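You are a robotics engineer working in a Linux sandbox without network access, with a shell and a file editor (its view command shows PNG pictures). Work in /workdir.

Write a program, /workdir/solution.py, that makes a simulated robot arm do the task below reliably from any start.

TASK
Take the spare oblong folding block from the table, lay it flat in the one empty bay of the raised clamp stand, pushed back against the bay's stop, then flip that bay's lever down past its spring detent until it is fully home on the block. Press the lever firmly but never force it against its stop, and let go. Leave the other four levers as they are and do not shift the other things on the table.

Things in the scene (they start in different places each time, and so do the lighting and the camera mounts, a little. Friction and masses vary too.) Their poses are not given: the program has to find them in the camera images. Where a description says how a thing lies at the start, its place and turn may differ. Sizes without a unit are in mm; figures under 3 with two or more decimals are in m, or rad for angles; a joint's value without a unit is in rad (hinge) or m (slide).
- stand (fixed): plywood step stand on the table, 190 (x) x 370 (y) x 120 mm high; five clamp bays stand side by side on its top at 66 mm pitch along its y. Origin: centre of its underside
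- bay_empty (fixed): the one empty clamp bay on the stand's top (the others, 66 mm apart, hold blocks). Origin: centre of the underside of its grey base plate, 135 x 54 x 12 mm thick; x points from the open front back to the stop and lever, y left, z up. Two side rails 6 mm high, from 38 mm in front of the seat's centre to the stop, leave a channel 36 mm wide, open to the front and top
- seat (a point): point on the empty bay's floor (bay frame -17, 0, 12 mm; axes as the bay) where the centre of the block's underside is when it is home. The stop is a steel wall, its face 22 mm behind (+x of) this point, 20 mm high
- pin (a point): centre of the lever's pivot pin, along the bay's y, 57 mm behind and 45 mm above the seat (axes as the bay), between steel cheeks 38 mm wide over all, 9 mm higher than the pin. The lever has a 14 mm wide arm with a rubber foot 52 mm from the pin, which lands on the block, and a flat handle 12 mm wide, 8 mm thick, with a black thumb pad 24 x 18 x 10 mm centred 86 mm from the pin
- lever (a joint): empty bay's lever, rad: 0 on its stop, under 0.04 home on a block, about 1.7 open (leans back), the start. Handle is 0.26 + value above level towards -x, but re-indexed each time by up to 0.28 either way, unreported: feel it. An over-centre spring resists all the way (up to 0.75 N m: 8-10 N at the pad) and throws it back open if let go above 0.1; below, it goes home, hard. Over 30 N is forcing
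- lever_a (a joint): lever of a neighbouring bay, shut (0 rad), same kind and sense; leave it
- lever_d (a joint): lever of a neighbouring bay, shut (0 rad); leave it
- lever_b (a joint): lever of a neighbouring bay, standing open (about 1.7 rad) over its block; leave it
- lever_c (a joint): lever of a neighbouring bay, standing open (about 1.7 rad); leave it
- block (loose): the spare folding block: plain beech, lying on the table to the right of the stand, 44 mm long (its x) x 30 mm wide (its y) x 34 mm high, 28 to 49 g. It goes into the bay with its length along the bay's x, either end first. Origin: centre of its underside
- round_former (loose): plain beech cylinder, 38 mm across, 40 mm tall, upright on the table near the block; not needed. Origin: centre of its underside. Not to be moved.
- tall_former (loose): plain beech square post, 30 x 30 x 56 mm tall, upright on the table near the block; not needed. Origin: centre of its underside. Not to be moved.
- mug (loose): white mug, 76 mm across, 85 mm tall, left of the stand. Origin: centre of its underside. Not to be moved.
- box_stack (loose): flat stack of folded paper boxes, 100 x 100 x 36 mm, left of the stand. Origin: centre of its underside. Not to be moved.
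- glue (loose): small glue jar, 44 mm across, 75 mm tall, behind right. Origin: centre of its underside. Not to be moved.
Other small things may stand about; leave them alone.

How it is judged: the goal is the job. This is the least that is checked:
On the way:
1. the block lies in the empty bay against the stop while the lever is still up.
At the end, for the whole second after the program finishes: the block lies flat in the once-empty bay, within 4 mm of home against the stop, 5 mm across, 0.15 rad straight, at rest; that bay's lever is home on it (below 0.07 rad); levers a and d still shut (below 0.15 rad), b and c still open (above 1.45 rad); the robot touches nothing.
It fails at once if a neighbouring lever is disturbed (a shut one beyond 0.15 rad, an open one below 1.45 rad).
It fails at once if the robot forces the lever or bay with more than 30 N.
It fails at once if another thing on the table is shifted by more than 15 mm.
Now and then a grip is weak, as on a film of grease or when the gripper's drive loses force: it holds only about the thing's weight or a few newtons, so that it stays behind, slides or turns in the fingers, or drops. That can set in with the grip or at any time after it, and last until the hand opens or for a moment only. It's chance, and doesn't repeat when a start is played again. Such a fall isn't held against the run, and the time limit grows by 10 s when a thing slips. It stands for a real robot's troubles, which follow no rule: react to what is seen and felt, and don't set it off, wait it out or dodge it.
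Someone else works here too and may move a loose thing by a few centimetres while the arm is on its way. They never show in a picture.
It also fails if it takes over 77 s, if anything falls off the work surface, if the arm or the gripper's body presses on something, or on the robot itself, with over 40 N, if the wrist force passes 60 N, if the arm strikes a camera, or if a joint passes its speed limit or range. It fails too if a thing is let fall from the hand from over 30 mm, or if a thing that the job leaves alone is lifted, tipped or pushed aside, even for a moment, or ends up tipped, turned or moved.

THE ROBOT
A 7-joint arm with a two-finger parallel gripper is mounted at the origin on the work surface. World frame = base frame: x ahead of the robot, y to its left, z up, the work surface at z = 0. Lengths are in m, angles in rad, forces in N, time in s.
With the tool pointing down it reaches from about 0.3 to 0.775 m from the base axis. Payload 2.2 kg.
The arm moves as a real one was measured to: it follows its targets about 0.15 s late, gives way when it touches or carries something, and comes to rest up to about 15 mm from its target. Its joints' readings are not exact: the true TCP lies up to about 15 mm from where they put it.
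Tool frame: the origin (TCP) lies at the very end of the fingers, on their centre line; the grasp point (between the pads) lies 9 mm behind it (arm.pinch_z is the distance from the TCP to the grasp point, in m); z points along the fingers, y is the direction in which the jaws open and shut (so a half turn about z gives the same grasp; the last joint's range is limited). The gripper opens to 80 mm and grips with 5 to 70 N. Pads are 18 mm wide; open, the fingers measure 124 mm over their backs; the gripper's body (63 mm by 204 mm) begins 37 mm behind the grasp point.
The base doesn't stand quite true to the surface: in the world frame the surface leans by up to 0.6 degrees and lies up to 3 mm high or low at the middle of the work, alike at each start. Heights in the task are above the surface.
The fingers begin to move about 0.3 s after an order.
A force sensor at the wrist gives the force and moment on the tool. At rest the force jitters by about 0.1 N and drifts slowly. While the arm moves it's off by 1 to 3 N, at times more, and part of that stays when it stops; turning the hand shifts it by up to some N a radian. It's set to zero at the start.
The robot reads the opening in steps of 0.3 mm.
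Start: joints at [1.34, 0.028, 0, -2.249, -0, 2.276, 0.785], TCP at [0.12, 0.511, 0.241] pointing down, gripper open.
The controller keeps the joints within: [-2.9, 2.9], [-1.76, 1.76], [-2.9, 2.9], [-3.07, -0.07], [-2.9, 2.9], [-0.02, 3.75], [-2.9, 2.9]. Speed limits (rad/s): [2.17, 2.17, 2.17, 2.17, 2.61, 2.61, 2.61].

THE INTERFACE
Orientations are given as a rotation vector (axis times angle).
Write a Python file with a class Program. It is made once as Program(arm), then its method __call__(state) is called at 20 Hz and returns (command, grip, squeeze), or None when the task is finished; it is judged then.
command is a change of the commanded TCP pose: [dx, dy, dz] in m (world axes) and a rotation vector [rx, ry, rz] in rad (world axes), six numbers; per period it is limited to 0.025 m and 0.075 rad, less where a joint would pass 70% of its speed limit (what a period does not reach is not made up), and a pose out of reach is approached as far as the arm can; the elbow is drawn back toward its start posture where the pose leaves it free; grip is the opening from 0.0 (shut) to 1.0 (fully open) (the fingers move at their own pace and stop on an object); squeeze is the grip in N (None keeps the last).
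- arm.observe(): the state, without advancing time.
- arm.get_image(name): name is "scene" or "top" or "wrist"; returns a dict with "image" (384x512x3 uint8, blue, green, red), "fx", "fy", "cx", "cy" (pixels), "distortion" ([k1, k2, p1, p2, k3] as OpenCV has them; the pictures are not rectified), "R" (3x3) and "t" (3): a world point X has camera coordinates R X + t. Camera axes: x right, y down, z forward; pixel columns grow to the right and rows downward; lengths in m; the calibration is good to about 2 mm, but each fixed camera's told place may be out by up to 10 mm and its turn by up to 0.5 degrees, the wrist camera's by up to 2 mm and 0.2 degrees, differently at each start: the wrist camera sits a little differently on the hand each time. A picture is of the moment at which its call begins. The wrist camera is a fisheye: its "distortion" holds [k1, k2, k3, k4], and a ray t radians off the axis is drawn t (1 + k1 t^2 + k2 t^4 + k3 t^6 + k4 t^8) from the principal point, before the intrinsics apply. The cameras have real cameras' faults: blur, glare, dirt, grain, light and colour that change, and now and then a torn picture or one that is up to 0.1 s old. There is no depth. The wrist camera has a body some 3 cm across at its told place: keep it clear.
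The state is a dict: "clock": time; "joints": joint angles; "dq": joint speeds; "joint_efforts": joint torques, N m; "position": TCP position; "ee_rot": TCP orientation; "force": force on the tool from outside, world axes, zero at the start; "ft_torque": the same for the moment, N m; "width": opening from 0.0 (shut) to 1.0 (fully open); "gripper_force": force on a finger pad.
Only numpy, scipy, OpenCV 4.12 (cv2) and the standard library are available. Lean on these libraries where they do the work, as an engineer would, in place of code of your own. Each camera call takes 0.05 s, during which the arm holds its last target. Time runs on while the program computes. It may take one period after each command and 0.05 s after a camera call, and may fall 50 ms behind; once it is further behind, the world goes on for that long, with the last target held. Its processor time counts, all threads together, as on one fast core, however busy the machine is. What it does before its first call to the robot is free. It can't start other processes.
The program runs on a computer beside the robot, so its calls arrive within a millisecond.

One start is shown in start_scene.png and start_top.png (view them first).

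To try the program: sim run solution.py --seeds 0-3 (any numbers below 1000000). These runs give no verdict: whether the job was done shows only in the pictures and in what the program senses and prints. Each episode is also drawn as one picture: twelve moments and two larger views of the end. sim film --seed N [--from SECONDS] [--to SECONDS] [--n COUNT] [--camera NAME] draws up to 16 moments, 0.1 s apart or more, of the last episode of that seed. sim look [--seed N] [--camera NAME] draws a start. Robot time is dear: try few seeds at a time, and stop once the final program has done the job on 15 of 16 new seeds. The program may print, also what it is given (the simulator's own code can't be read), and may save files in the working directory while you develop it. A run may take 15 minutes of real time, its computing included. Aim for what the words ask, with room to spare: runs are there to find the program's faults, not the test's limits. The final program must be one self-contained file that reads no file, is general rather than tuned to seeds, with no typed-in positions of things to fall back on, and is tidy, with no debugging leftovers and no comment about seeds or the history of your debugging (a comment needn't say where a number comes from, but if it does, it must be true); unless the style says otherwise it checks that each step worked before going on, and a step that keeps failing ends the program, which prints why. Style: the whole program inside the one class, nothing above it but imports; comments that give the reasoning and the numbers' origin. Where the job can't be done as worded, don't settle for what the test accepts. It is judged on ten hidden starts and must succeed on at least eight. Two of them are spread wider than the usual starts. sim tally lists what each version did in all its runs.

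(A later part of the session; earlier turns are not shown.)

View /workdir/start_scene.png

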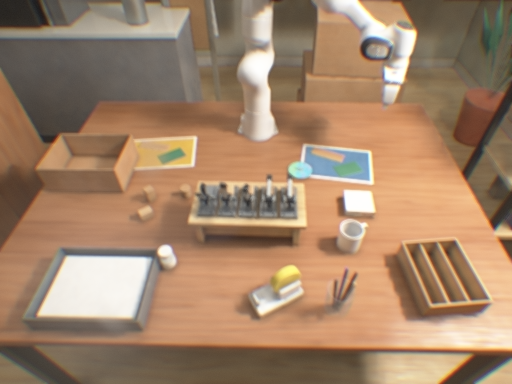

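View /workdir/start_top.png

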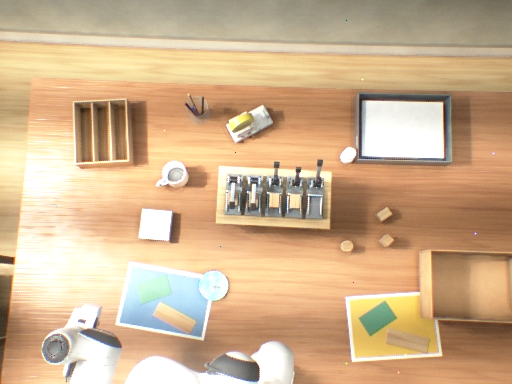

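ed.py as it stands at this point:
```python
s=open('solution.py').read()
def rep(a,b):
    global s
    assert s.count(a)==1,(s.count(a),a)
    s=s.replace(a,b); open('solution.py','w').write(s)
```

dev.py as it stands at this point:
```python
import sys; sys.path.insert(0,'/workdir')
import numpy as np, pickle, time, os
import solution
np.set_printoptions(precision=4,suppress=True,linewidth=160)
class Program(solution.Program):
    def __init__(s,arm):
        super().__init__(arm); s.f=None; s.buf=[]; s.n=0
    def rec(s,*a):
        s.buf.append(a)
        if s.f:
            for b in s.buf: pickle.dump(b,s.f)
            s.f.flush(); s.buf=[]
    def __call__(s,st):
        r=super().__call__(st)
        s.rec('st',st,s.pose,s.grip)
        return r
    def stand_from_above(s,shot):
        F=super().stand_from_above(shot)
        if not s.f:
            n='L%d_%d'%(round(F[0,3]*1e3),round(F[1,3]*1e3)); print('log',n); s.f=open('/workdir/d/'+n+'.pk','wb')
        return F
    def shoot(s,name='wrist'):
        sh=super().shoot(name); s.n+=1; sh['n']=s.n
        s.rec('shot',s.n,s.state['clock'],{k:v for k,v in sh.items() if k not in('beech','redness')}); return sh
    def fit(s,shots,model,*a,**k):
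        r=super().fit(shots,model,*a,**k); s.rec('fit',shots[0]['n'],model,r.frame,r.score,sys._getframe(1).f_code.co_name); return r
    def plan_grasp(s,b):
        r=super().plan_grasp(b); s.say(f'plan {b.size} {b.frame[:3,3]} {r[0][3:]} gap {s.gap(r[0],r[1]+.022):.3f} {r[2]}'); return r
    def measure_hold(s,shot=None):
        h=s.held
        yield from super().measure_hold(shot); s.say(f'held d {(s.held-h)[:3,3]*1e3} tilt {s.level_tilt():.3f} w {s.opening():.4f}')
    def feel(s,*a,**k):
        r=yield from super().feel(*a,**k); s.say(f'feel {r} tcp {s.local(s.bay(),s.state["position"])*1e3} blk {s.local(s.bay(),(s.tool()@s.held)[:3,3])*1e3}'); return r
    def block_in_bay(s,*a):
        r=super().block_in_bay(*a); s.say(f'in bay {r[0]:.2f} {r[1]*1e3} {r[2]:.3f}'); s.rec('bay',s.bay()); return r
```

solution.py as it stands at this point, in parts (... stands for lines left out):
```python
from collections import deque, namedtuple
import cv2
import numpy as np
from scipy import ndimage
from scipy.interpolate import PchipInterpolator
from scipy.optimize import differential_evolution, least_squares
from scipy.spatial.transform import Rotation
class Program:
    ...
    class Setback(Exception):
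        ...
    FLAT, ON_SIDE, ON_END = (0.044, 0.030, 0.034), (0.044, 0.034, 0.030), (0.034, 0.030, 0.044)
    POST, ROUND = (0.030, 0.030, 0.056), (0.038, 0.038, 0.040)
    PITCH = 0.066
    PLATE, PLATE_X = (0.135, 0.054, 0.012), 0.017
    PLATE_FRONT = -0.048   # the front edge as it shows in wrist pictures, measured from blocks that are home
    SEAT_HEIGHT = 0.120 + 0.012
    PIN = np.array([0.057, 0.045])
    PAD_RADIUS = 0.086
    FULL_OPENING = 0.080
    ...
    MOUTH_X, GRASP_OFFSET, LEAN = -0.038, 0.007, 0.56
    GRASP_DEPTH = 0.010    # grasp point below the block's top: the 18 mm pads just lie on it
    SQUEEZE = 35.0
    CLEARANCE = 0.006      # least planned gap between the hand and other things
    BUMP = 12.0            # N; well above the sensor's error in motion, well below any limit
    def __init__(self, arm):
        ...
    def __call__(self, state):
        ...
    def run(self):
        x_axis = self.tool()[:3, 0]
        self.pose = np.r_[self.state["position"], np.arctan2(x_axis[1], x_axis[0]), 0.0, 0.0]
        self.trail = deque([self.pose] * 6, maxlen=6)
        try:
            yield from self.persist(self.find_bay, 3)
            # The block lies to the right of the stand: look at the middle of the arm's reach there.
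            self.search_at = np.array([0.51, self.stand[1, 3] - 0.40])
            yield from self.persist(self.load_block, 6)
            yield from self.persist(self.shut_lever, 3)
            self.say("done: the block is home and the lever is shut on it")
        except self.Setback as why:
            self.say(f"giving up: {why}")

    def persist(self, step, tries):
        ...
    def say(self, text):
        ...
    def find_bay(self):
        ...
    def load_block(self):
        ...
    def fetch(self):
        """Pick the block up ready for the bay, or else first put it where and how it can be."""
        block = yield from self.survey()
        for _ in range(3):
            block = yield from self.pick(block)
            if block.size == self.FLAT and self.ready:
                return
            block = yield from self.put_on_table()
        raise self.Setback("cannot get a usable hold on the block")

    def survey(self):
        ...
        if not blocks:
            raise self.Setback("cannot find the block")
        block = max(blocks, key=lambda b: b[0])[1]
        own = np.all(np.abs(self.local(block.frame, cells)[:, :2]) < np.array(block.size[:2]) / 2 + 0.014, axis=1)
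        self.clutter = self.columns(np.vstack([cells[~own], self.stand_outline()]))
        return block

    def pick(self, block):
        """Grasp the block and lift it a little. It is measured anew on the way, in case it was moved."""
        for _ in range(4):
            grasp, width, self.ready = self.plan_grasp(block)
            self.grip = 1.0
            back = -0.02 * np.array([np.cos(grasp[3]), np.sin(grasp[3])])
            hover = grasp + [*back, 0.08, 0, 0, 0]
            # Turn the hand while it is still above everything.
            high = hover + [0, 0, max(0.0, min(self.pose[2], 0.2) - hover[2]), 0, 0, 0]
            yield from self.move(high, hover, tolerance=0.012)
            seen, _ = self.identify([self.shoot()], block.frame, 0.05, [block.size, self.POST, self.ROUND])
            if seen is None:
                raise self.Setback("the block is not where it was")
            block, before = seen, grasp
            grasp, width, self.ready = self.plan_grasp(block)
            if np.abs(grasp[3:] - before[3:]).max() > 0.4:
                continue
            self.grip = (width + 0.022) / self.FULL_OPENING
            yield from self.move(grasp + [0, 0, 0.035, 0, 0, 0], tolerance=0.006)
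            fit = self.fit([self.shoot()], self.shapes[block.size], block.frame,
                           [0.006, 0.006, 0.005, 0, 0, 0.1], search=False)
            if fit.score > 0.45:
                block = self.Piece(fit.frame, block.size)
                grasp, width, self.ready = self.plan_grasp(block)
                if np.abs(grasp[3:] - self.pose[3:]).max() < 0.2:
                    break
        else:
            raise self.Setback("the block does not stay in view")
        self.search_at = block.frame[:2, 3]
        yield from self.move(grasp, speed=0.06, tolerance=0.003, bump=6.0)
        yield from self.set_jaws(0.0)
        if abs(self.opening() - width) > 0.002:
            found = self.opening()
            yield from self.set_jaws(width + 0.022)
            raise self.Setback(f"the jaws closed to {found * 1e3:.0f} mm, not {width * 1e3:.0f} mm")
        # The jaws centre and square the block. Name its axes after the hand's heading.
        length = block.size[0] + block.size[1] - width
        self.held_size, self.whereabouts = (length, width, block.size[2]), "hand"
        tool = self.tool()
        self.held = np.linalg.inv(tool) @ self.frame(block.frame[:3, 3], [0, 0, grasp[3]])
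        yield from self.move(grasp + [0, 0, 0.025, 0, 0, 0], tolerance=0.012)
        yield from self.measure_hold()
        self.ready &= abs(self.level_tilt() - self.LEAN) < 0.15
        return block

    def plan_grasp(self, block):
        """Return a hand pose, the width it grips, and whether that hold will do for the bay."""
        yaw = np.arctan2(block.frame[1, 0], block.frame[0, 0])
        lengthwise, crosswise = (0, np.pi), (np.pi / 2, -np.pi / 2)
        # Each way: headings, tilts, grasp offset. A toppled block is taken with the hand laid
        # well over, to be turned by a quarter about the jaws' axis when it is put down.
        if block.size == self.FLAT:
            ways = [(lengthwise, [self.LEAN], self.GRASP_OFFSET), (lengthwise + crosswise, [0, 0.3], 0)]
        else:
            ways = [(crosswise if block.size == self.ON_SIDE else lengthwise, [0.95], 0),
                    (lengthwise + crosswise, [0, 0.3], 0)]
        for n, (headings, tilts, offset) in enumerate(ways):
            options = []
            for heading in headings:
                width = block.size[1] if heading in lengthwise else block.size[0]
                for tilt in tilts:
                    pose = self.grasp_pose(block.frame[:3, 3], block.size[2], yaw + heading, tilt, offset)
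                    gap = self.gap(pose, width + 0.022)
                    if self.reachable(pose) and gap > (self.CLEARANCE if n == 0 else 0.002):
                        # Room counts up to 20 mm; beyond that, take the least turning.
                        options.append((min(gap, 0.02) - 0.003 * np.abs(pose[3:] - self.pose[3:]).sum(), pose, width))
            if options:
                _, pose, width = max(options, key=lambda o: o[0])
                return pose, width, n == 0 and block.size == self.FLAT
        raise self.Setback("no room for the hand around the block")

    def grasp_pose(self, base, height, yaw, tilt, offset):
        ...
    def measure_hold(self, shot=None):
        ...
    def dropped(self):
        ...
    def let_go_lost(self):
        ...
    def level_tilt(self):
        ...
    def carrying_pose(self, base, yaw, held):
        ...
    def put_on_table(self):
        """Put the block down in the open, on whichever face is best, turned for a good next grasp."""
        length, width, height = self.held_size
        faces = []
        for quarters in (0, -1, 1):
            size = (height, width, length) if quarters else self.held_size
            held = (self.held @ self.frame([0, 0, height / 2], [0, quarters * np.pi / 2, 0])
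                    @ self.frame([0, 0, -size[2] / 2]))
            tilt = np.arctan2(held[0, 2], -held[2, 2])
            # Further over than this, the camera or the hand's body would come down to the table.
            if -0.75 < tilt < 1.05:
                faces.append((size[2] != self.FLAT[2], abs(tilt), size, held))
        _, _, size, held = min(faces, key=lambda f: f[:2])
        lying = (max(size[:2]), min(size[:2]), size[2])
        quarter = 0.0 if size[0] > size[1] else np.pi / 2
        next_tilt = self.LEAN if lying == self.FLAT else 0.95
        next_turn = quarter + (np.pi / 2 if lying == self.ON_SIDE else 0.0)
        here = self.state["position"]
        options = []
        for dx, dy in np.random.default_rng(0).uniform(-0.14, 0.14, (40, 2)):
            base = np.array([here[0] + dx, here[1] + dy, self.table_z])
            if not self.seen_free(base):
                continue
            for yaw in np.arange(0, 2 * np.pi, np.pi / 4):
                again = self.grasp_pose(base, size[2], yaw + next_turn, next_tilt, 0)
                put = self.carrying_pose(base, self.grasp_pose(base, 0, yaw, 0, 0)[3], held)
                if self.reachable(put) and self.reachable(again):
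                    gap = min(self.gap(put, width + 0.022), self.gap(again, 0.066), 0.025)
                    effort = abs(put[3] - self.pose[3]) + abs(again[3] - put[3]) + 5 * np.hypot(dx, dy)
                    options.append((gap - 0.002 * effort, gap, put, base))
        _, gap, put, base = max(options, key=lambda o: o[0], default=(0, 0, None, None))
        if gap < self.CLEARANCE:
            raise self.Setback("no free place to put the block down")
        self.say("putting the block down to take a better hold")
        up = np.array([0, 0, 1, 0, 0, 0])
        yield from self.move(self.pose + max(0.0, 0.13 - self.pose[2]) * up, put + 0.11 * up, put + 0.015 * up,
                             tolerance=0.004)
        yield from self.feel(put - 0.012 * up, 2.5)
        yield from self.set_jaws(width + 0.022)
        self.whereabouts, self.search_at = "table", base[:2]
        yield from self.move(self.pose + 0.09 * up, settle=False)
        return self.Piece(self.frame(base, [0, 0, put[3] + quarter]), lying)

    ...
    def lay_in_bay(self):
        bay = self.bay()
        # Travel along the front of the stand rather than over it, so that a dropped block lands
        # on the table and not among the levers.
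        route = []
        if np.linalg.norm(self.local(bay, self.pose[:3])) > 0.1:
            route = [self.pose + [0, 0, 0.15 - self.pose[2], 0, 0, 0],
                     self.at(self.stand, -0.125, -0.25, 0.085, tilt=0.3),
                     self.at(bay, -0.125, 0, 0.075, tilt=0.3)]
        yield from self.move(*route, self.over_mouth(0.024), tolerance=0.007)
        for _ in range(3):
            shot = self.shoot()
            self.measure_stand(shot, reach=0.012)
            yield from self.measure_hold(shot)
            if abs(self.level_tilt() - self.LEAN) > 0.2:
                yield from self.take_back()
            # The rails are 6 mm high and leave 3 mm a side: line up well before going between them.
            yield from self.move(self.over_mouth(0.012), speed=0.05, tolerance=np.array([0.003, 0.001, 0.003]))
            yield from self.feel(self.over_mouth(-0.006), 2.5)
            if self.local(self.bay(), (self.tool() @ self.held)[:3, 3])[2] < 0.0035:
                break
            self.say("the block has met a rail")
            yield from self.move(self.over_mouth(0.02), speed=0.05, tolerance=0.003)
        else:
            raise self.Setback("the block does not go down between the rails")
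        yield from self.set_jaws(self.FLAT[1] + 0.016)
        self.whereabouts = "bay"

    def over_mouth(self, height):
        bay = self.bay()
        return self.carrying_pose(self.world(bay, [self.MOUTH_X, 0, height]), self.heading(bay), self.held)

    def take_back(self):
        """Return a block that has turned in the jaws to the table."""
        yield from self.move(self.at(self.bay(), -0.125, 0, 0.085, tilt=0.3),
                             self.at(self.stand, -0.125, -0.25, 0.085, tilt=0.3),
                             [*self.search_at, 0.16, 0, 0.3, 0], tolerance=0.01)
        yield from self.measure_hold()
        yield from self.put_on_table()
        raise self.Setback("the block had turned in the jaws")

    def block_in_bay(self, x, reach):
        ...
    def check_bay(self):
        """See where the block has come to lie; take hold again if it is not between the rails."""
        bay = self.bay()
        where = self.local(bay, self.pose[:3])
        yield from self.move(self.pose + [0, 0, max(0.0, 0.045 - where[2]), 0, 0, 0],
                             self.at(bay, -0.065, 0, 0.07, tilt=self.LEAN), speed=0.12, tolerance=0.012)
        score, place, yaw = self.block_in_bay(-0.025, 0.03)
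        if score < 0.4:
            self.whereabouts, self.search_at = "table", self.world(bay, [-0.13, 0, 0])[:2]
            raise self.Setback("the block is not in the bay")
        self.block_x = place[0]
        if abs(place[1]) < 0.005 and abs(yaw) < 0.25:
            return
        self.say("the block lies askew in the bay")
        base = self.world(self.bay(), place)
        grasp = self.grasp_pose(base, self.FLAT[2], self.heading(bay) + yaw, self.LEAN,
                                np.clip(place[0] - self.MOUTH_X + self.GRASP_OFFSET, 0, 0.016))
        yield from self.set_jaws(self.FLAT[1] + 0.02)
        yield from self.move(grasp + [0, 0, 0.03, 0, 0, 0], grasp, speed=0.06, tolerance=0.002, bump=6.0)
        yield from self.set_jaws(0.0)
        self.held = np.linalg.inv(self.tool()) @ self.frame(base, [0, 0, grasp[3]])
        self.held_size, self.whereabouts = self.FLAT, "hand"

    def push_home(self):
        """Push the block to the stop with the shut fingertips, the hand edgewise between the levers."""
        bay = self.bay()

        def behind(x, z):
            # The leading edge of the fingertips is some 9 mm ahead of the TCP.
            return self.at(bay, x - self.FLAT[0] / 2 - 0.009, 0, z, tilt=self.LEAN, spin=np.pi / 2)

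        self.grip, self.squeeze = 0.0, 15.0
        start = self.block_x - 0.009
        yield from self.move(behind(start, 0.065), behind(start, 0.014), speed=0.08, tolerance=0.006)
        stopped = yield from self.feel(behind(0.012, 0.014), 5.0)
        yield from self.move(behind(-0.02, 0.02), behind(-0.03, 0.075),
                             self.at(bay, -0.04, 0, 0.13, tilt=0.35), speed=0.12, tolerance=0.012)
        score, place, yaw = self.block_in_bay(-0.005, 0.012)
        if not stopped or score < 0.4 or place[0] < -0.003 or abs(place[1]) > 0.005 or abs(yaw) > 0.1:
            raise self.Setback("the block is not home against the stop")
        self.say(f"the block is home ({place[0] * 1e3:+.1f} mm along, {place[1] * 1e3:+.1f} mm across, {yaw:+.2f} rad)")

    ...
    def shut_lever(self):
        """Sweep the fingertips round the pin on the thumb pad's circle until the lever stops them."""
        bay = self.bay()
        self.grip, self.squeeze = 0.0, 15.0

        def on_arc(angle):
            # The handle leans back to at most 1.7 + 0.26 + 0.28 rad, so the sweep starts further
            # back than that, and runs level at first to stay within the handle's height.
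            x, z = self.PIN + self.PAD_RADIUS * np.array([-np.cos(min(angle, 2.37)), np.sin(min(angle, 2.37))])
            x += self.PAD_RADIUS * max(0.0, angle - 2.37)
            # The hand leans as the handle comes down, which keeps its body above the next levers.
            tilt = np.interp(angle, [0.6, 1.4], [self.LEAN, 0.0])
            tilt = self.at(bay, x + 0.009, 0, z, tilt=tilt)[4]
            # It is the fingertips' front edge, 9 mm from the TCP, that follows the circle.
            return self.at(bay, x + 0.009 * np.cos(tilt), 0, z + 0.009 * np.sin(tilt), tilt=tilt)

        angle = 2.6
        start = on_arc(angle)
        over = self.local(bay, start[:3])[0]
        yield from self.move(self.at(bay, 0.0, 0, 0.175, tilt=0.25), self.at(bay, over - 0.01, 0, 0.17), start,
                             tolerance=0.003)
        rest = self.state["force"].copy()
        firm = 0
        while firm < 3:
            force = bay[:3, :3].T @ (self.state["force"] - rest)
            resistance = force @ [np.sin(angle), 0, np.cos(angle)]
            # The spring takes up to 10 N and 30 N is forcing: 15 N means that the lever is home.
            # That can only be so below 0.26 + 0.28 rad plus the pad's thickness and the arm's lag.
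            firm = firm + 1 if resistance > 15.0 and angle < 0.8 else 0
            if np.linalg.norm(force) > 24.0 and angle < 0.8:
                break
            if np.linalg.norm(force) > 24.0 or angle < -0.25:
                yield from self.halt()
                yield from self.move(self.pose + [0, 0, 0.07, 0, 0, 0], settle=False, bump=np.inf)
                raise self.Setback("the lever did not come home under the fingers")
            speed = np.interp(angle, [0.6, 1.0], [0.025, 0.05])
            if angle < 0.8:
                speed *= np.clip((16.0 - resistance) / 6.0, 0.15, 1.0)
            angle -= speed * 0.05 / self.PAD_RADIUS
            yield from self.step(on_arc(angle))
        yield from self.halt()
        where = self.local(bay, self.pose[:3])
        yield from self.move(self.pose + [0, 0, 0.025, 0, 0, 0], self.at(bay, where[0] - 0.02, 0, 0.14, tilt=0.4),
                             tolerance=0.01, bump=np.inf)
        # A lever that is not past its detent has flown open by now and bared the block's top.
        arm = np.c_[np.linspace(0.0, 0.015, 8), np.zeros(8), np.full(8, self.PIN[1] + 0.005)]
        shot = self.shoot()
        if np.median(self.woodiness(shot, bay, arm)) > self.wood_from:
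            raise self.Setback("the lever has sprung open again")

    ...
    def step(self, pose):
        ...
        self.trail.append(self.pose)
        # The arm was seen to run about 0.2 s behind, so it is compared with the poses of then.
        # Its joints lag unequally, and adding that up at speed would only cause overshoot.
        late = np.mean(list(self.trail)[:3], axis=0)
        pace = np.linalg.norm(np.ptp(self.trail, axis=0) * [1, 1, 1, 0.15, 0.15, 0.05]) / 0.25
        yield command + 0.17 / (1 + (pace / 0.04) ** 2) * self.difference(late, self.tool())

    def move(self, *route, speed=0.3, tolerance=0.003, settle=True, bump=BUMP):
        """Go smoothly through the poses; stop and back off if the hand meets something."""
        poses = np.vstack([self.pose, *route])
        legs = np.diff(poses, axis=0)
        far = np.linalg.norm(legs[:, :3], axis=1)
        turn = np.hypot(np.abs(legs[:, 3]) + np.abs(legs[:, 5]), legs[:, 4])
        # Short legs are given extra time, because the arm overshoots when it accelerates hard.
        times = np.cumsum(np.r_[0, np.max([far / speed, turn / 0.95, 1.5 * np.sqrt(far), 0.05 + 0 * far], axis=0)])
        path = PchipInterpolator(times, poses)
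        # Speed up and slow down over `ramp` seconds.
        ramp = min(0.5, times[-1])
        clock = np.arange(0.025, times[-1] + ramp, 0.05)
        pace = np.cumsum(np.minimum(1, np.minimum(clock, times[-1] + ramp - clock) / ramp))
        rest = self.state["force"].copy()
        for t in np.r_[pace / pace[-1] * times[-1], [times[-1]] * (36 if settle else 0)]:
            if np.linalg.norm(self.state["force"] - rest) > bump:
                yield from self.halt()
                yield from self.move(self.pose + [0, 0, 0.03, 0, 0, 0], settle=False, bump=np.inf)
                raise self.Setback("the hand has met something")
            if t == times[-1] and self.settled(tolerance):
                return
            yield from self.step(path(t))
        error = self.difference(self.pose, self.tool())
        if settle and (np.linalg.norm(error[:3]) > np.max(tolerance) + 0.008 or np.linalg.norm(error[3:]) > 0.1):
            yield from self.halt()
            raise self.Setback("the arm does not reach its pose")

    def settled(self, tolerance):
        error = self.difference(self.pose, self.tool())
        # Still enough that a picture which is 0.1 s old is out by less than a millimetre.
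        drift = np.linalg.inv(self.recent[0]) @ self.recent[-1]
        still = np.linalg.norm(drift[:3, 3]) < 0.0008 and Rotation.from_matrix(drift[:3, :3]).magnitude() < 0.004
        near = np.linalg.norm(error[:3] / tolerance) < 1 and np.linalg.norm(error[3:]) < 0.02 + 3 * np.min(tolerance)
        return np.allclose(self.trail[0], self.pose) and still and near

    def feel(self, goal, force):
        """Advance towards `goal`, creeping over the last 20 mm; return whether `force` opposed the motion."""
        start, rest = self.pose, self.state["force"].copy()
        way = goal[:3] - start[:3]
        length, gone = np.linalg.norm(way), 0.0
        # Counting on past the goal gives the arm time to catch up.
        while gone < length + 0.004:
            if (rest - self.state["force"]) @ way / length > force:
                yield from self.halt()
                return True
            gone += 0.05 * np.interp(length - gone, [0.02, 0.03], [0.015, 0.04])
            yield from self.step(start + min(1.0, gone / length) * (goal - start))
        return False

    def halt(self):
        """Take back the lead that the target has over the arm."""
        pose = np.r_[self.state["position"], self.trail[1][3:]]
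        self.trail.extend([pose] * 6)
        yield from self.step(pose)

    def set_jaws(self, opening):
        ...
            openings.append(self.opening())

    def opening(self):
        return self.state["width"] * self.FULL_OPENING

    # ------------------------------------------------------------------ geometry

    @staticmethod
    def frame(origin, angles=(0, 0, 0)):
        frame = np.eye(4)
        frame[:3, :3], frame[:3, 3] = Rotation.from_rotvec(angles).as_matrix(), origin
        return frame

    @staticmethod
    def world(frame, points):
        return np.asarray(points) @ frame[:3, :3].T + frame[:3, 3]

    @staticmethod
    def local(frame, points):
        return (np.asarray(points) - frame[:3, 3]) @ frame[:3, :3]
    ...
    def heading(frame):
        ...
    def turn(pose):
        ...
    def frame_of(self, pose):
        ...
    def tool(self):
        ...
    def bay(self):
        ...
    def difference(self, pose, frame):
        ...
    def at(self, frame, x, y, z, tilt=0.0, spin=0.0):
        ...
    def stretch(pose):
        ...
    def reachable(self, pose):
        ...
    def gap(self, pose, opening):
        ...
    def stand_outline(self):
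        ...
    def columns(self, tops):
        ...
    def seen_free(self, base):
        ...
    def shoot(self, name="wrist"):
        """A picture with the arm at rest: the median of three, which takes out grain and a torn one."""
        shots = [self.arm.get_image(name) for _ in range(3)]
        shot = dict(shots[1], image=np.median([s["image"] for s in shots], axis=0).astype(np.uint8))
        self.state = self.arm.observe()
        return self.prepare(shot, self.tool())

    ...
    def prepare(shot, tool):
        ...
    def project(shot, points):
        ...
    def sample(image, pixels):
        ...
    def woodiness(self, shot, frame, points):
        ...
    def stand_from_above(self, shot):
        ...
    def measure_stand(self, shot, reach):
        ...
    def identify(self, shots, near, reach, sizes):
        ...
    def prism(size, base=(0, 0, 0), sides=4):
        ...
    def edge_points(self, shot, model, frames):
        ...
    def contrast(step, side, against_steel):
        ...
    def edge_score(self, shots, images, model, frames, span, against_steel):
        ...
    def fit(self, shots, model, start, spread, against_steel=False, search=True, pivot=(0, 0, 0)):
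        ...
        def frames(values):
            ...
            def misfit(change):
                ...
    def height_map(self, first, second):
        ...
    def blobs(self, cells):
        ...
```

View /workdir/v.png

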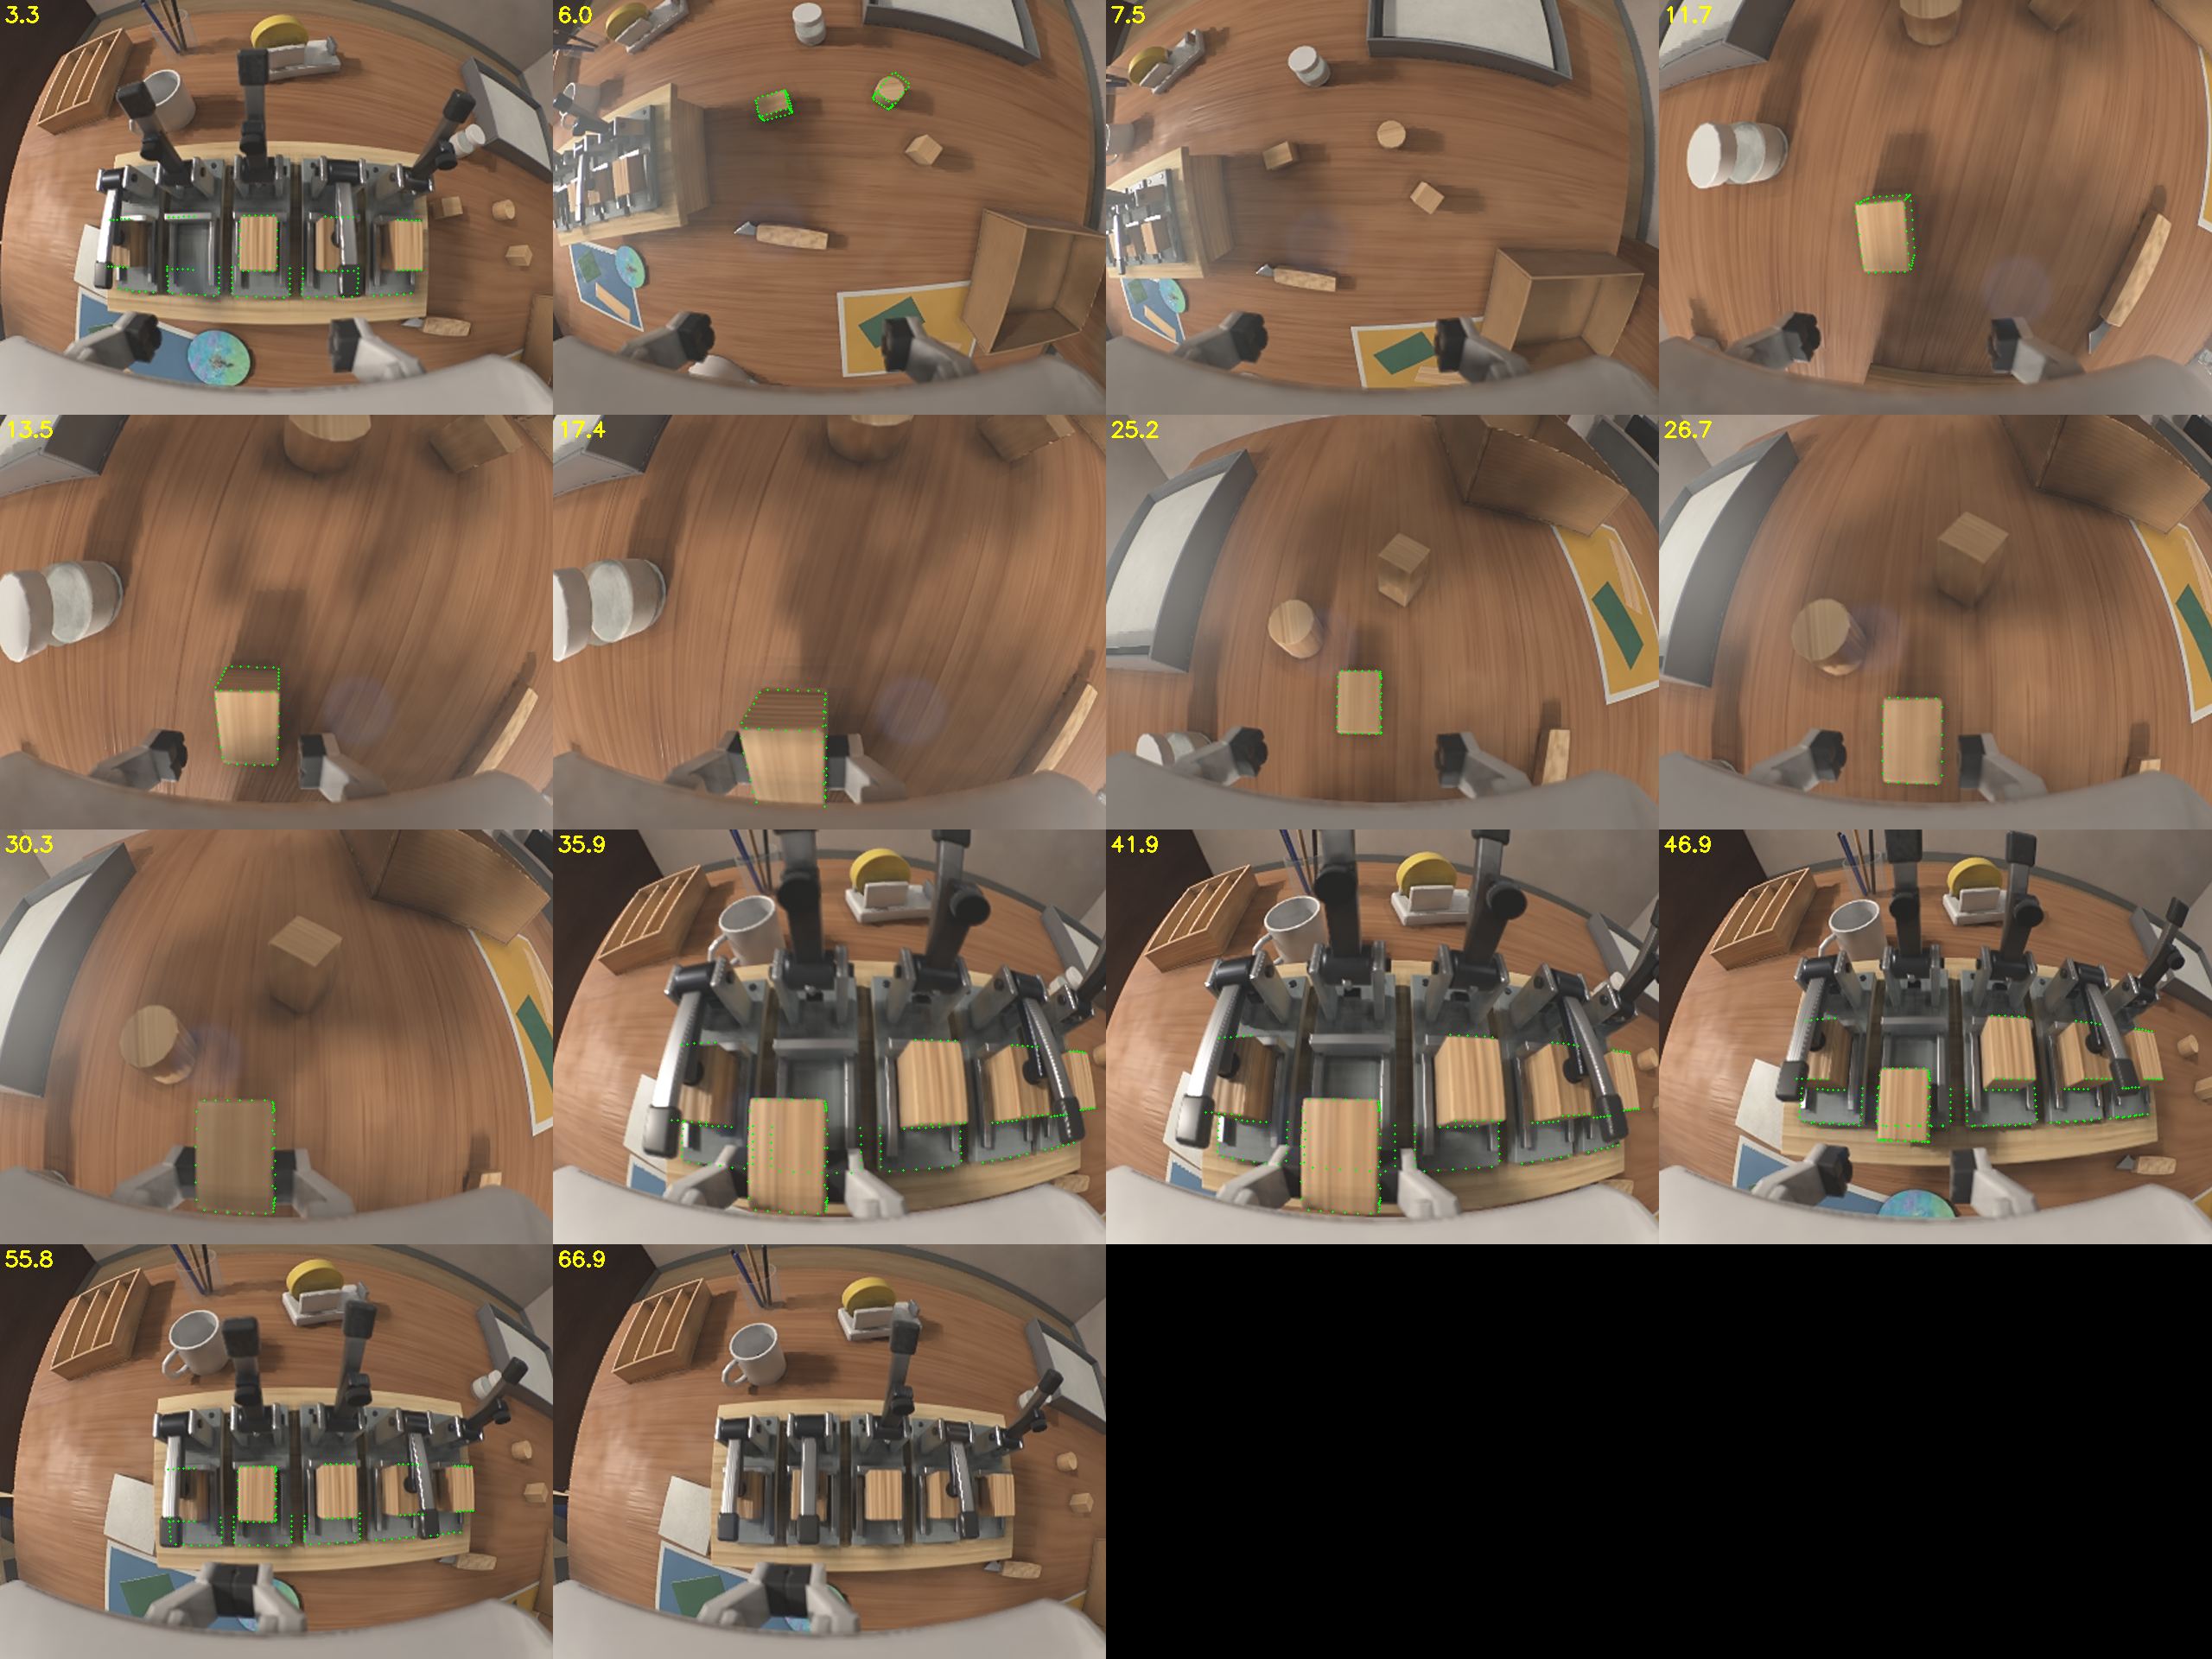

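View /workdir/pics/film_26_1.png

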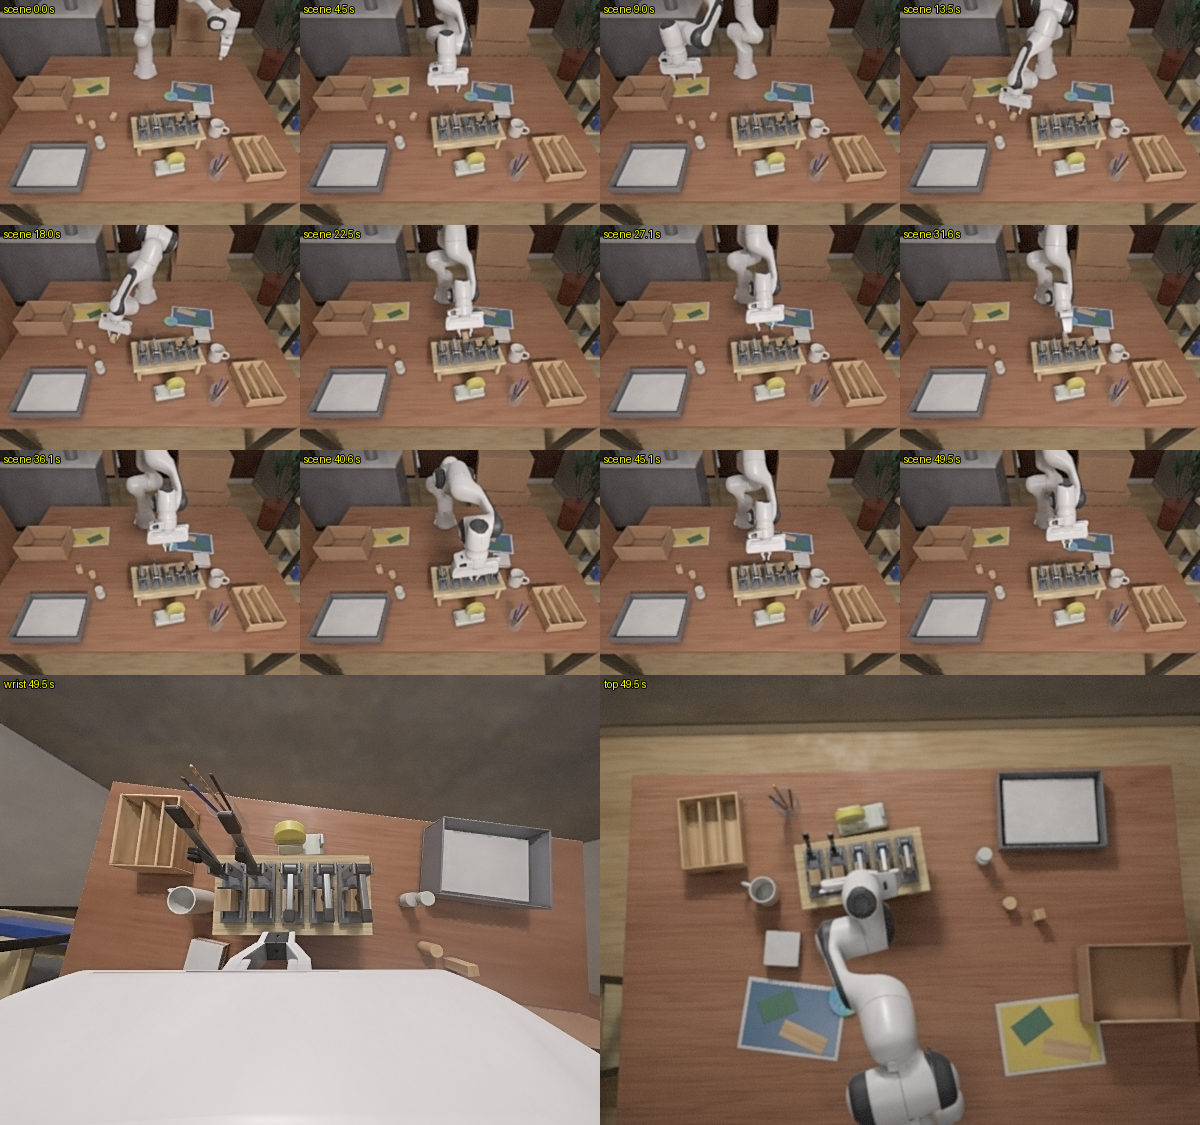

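```bash
cd /workdir; python3 - <<'E'
from ed import *
import ed
def between(a,b): 
    t=ed.s; return t[t.index(a):t.index(b)]
rep(between('        rest = self.state["force"].copy()\n        firm = 0','        where = self.local(bay, self.pose[:3])\n        yield from self.move(self.pose + [0, 0, 0.025'),
'''        rest, lightest = self.state["force"].copy(), np.inf
        while True:
            force = np.linalg.norm(self.state["force"] - rest)
            # The lever can be home only below 0.26 + 0.28 rad, plus the pad's thickness. The
            # spring's force dies away as the detent nears, so a new rise of 8 N is the lever
            # bearing on the block. With the arm's lag the press ends at about half of the 30 N
            # that would be forcing.
            if angle < 0.9:
                lightest = min(lightest, force)
            home = angle < 0.75 and force > min(lightest + 8.0, 17.0)
            if home or force > 20.0 or angle < -0.3:
                break
            speed = np.interp(angle, [0.65, 1.0], [0.028, 0.06])
            if angle < 0.75 and force > lightest + 3.0:
                speed = 0.012
            angle -= speed * 0.05 / self.PAD_RADIUS
            yield from self.step(on_arc(angle))
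        yield from self.halt()
        if not home:
            yield from self.move(self.pose + [0, 0, 0.07, 0, 0, 0], settle=False, bump=np.inf)
            raise self.Setback("the lever did not come home under the fingers")
''')
rep('''        yield from self.move(self.pose + [0, 0, 0.025, 0, 0, 0], self.at(bay, where[0] - 0.02, 0, 0.14, tilt=0.4),
                             tolerance=0.01, bump=np.inf)''','''        yield from self.move(self.at(bay, where[0] - 0.004, 0, where[2] + 0.015, tilt=self.LEAN),
                             self.at(bay, -0.045, 0, 0.14, tilt=0.4), tolerance=0.015, bump=np.inf)''')
rep(between('        for _ in range(3):\n            shot = self.shoot()\n            self.measure_stand(shot, reach=0.012)','    def over_mouth'),
'''        yield from self.sight_bay()
        for _ in range(3):
            yield from self.feel(self.over_mouth(0.013), self.over_mouth(-0.010), force=2.0, aim=self.off_channel)
            # The rails are 6 mm high and 3 mm to either side: on one, the block is out by both.
            place = yield from self.sight_bay()
            if place[2] + abs(place[1]) < 0.0055:
                break
            self.say("the block has met a rail")
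            yield from self.move(self.over_mouth(0.016), speed=0.05, tolerance=0.006)
        else:
            raise self.Setback("the block does not go down between the rails")
        yield from self.set_jaws(self.FLAT[1] + 0.016)
        self.whereabouts = "bay"

    def sight_bay(self):
        """Measure the bay and the held block in one picture; return the block's place in the bay."""
        shot = self.shoot()
        self.measure_stand(shot, reach=0.012)
        yield from self.measure_hold(shot)
        if not self.hold_suits_bay():
            yield from self.take_back()
        return self.local(self.bay(), (shot["tool"] @ self.held)[:3, 3])

    def hold_suits_bay(self):
        return self.held_size == self.FLAT and -0.12 < self.level_tilt() - self.LEAN < 0.22

    def off_channel(self):
        """Whether the block is about to reach the rails' height without being lined up."""
        place = self.local(self.bay(), (self.tool() @ self.held)[:3, 3])
        return 0.008 < place[2] < 0.016 and abs(place[1]) > 0.0013

''')
rep(between("    def feel(self","    def halt(self"),'''    def feel(self, *route, force, aim=None):
        """Advance along the poses, creeping over the last 20 mm; return whether `force` opposed the motion.

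        While `aim` says that the arm is off its line, the target waits, for up to 1.5 s in all.
        """
        poses, rest = np.vstack([self.pose, *route]), self.state["force"].copy()
        marks = np.cumsum(np.r_[0, np.linalg.norm(np.diff(poses[:, :3], axis=0), axis=1) + 1e-6])
        way = (poses[-1, :3] - poses[-2, :3]) / (marks[-1] - marks[-2])
        gone, patience = 0.0, 30
        # Counting on past the end gives the arm time to catch up.
        while gone < marks[-1] + 0.004:
            if (rest - self.state["force"]) @ way > force:
                yield from self.halt()
                return True
            if aim and patience and aim():
                patience -= 1
            else:
                gone += 0.05 * np.interp(marks[-1] - gone, [0.02, 0.035], [0.015, 0.04])
            yield from self.step([np.interp(gone, marks, column) for column in poses.T])
        return False

''')
rep("self.feel(put - 0.012 * up, 2.5)","self.feel(put - 0.012 * up, force=2.0)")
rep("self.feel(behind(0.012, 0.014), 5.0)","self.feel(behind(0.012, 0.014), force=5.0)")
rep("self.ready &= abs(self.level_tilt() - self.LEAN) < 0.15\n        return block\n","")
rep("        yield from self.measure_hold()\n        \n","        yield from self.measure_hold()\n\n") if "        yield from self.measure_hold()\n        \n" in ed.s else None
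rep(between('        block = yield from self.survey()\n','        raise self.Setback("cannot get a usable'),
'''        block, seen_close = (yield from self.survey()), False
        for _ in range(3):
            yield from self.pick(block, seen_close)
            if self.hold_suits_bay():
                return
            block, seen_close = (yield from self.put_on_table()), True
''')
rep(between('    def pick(self','        self.search_at = block.frame[:2, 3]'),
'''    def pick(self, block, seen_close):
        """Grasp the block and lift it a little. It is measured anew on the way, in case it was moved."""
        for _ in range(5):
            grasp, width = self.plan_grasp(block)
            route = []
            if not seen_close or np.abs(grasp[3:] - self.pose[3:]).max() > 0.3:
                hover = grasp + [-0.02 * np.cos(grasp[3]), -0.02 * np.sin(grasp[3]), 0.08, 0, 0, 0]
                # Turn the hand while it is still above everything.
                route = [hover + [0, 0, max(0.0, min(self.pose[2], 0.2) - hover[2]), 0, 0, 0], hover]
            if not seen_close:
                self.grip = 1.0
                yield from self.move(*route, tolerance=0.012)
                block, _ = self.identify([self.shoot()], block.frame, 0.05, [block.size, self.POST, self.ROUND])
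                if block is None:
                    raise self.Setback("the block is not where it was")
                seen_close = True
                continue
            self.grip = (width + 0.022) / self.FULL_OPENING
            yield from self.move(*route, grasp + [0, 0, 0.035, 0, 0, 0], tolerance=0.006)
            fit = self.fit([self.shoot()], self.shapes[block.size], block.frame, [0.008, 0.008, 0.004, 0, 0, 0.15])
            seen_close = fit.score > 0.5
            if seen_close:
                block = self.Piece(fit.frame, block.size)
                grasp, width = self.plan_grasp(block)
                if np.abs(grasp[3:] - self.pose[3:]).max() < 0.2:
                    break
        else:
            raise self.Setback("the block does not stay in view")
''')
rep('"""Return a hand pose, the width it grips, and whether that hold will do for the bay."""','"""Return a hand pose and the width it grips: one that suits the bay if there is room for it."""')
rep("return pose, width, n == 0 and block.size == self.FLAT","return pose, width")
rep("        yield from self.move(self.pose + 0.09 * up, settle=False)\n","        yield from self.move(self.pose + 0.08 * up, settle=False)\n")
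rep("        yield from self.move(self.pose + max(0.0, 0.13 - self.pose[2]) * up, put + 0.11 * up, put + 0.015 * up,\n                             tolerance=0.004)",
    "        yield from self.move(self.pose + max(0.0, 0.12 - self.pose[2]) * up, put + 0.1 * up, put + 0.014 * up,\n                             tolerance=0.008)")
rep(between('        shots = [self.arm.get_image(name) for','    @staticmethod\n    def prepare'),
'''        shots = deque((self.arm.get_image(name) for _ in range(3)), maxlen=3)
        for _ in range(6):
            if np.linalg.norm(np.ptp([s["R"].T @ s["t"] for s in shots], axis=0)) < 0.0006:
                break
            shots.append(self.arm.get_image(name))
        shot = dict(shots[1], image=np.median([s["image"] for s in shots], axis=0).astype(np.uint8))
        self.state = self.arm.observe()
        return self.prepare(shot, self.camera(shot) @ self.hand_in_camera)

    def camera(self, shot):
        return self.frame(-shot["R"].T @ shot["t"], Rotation.from_matrix(shot["R"].T).as_rotvec())

''')
rep("        self.trail = deque([self.pose] * 6, maxlen=6)\n","""        self.trail = deque([self.pose] * 6, maxlen=6)
        self.hand_in_camera = np.linalg.inv(self.camera(self.arm.get_image("wrist"))) @ self.tool()
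""")
rep("speed=0.3, tolerance=0.003","speed=0.35, tolerance=0.003")
rep("turn / 0.95","turn / 1.1")
rep("np.linalg.norm(error[:3] / tolerance) < 1 and np.linalg.norm(error[3:]) < 0.02 + 3 * np.min(tolerance)","np.linalg.norm(error[:3]) < tolerance and np.linalg.norm(error[3:]) < 0.02 + 3 * tolerance")
rep("np.max(tolerance) + 0.008","tolerance + 0.008")
E
grep -n -A3 "0.025, 0, 0, 0\], tol" solution.py
sed -i 's/ {r\[2\]}.); return r/'"'"'); return r/; s/held d {(s.held-h)\[:3,3\]\*1e3}/held {s.held[:3,3]*1e3}/' dev.py
cat >> dev.py <<'E'
    def sight_bay(s):
        r=yield from super().sight_bay(); s.say(f'sight {r*1e3}'); return r
E
grep -n "plan " dev.py
```

```text
213:        yield from self.move(grasp + [0, 0, 0.025, 0, 0, 0], tolerance=0.012)
214-        yield from self.measure_hold()
215-
216-    def plan_grasp(self, block):
28:        r=super().plan_grasp(b); s.say(f'plan {b.size} {b.frame[:3,3]} {r[0][3:]} gap {s.gap(r[0],r[1]+.022):.3f}'); return r
```

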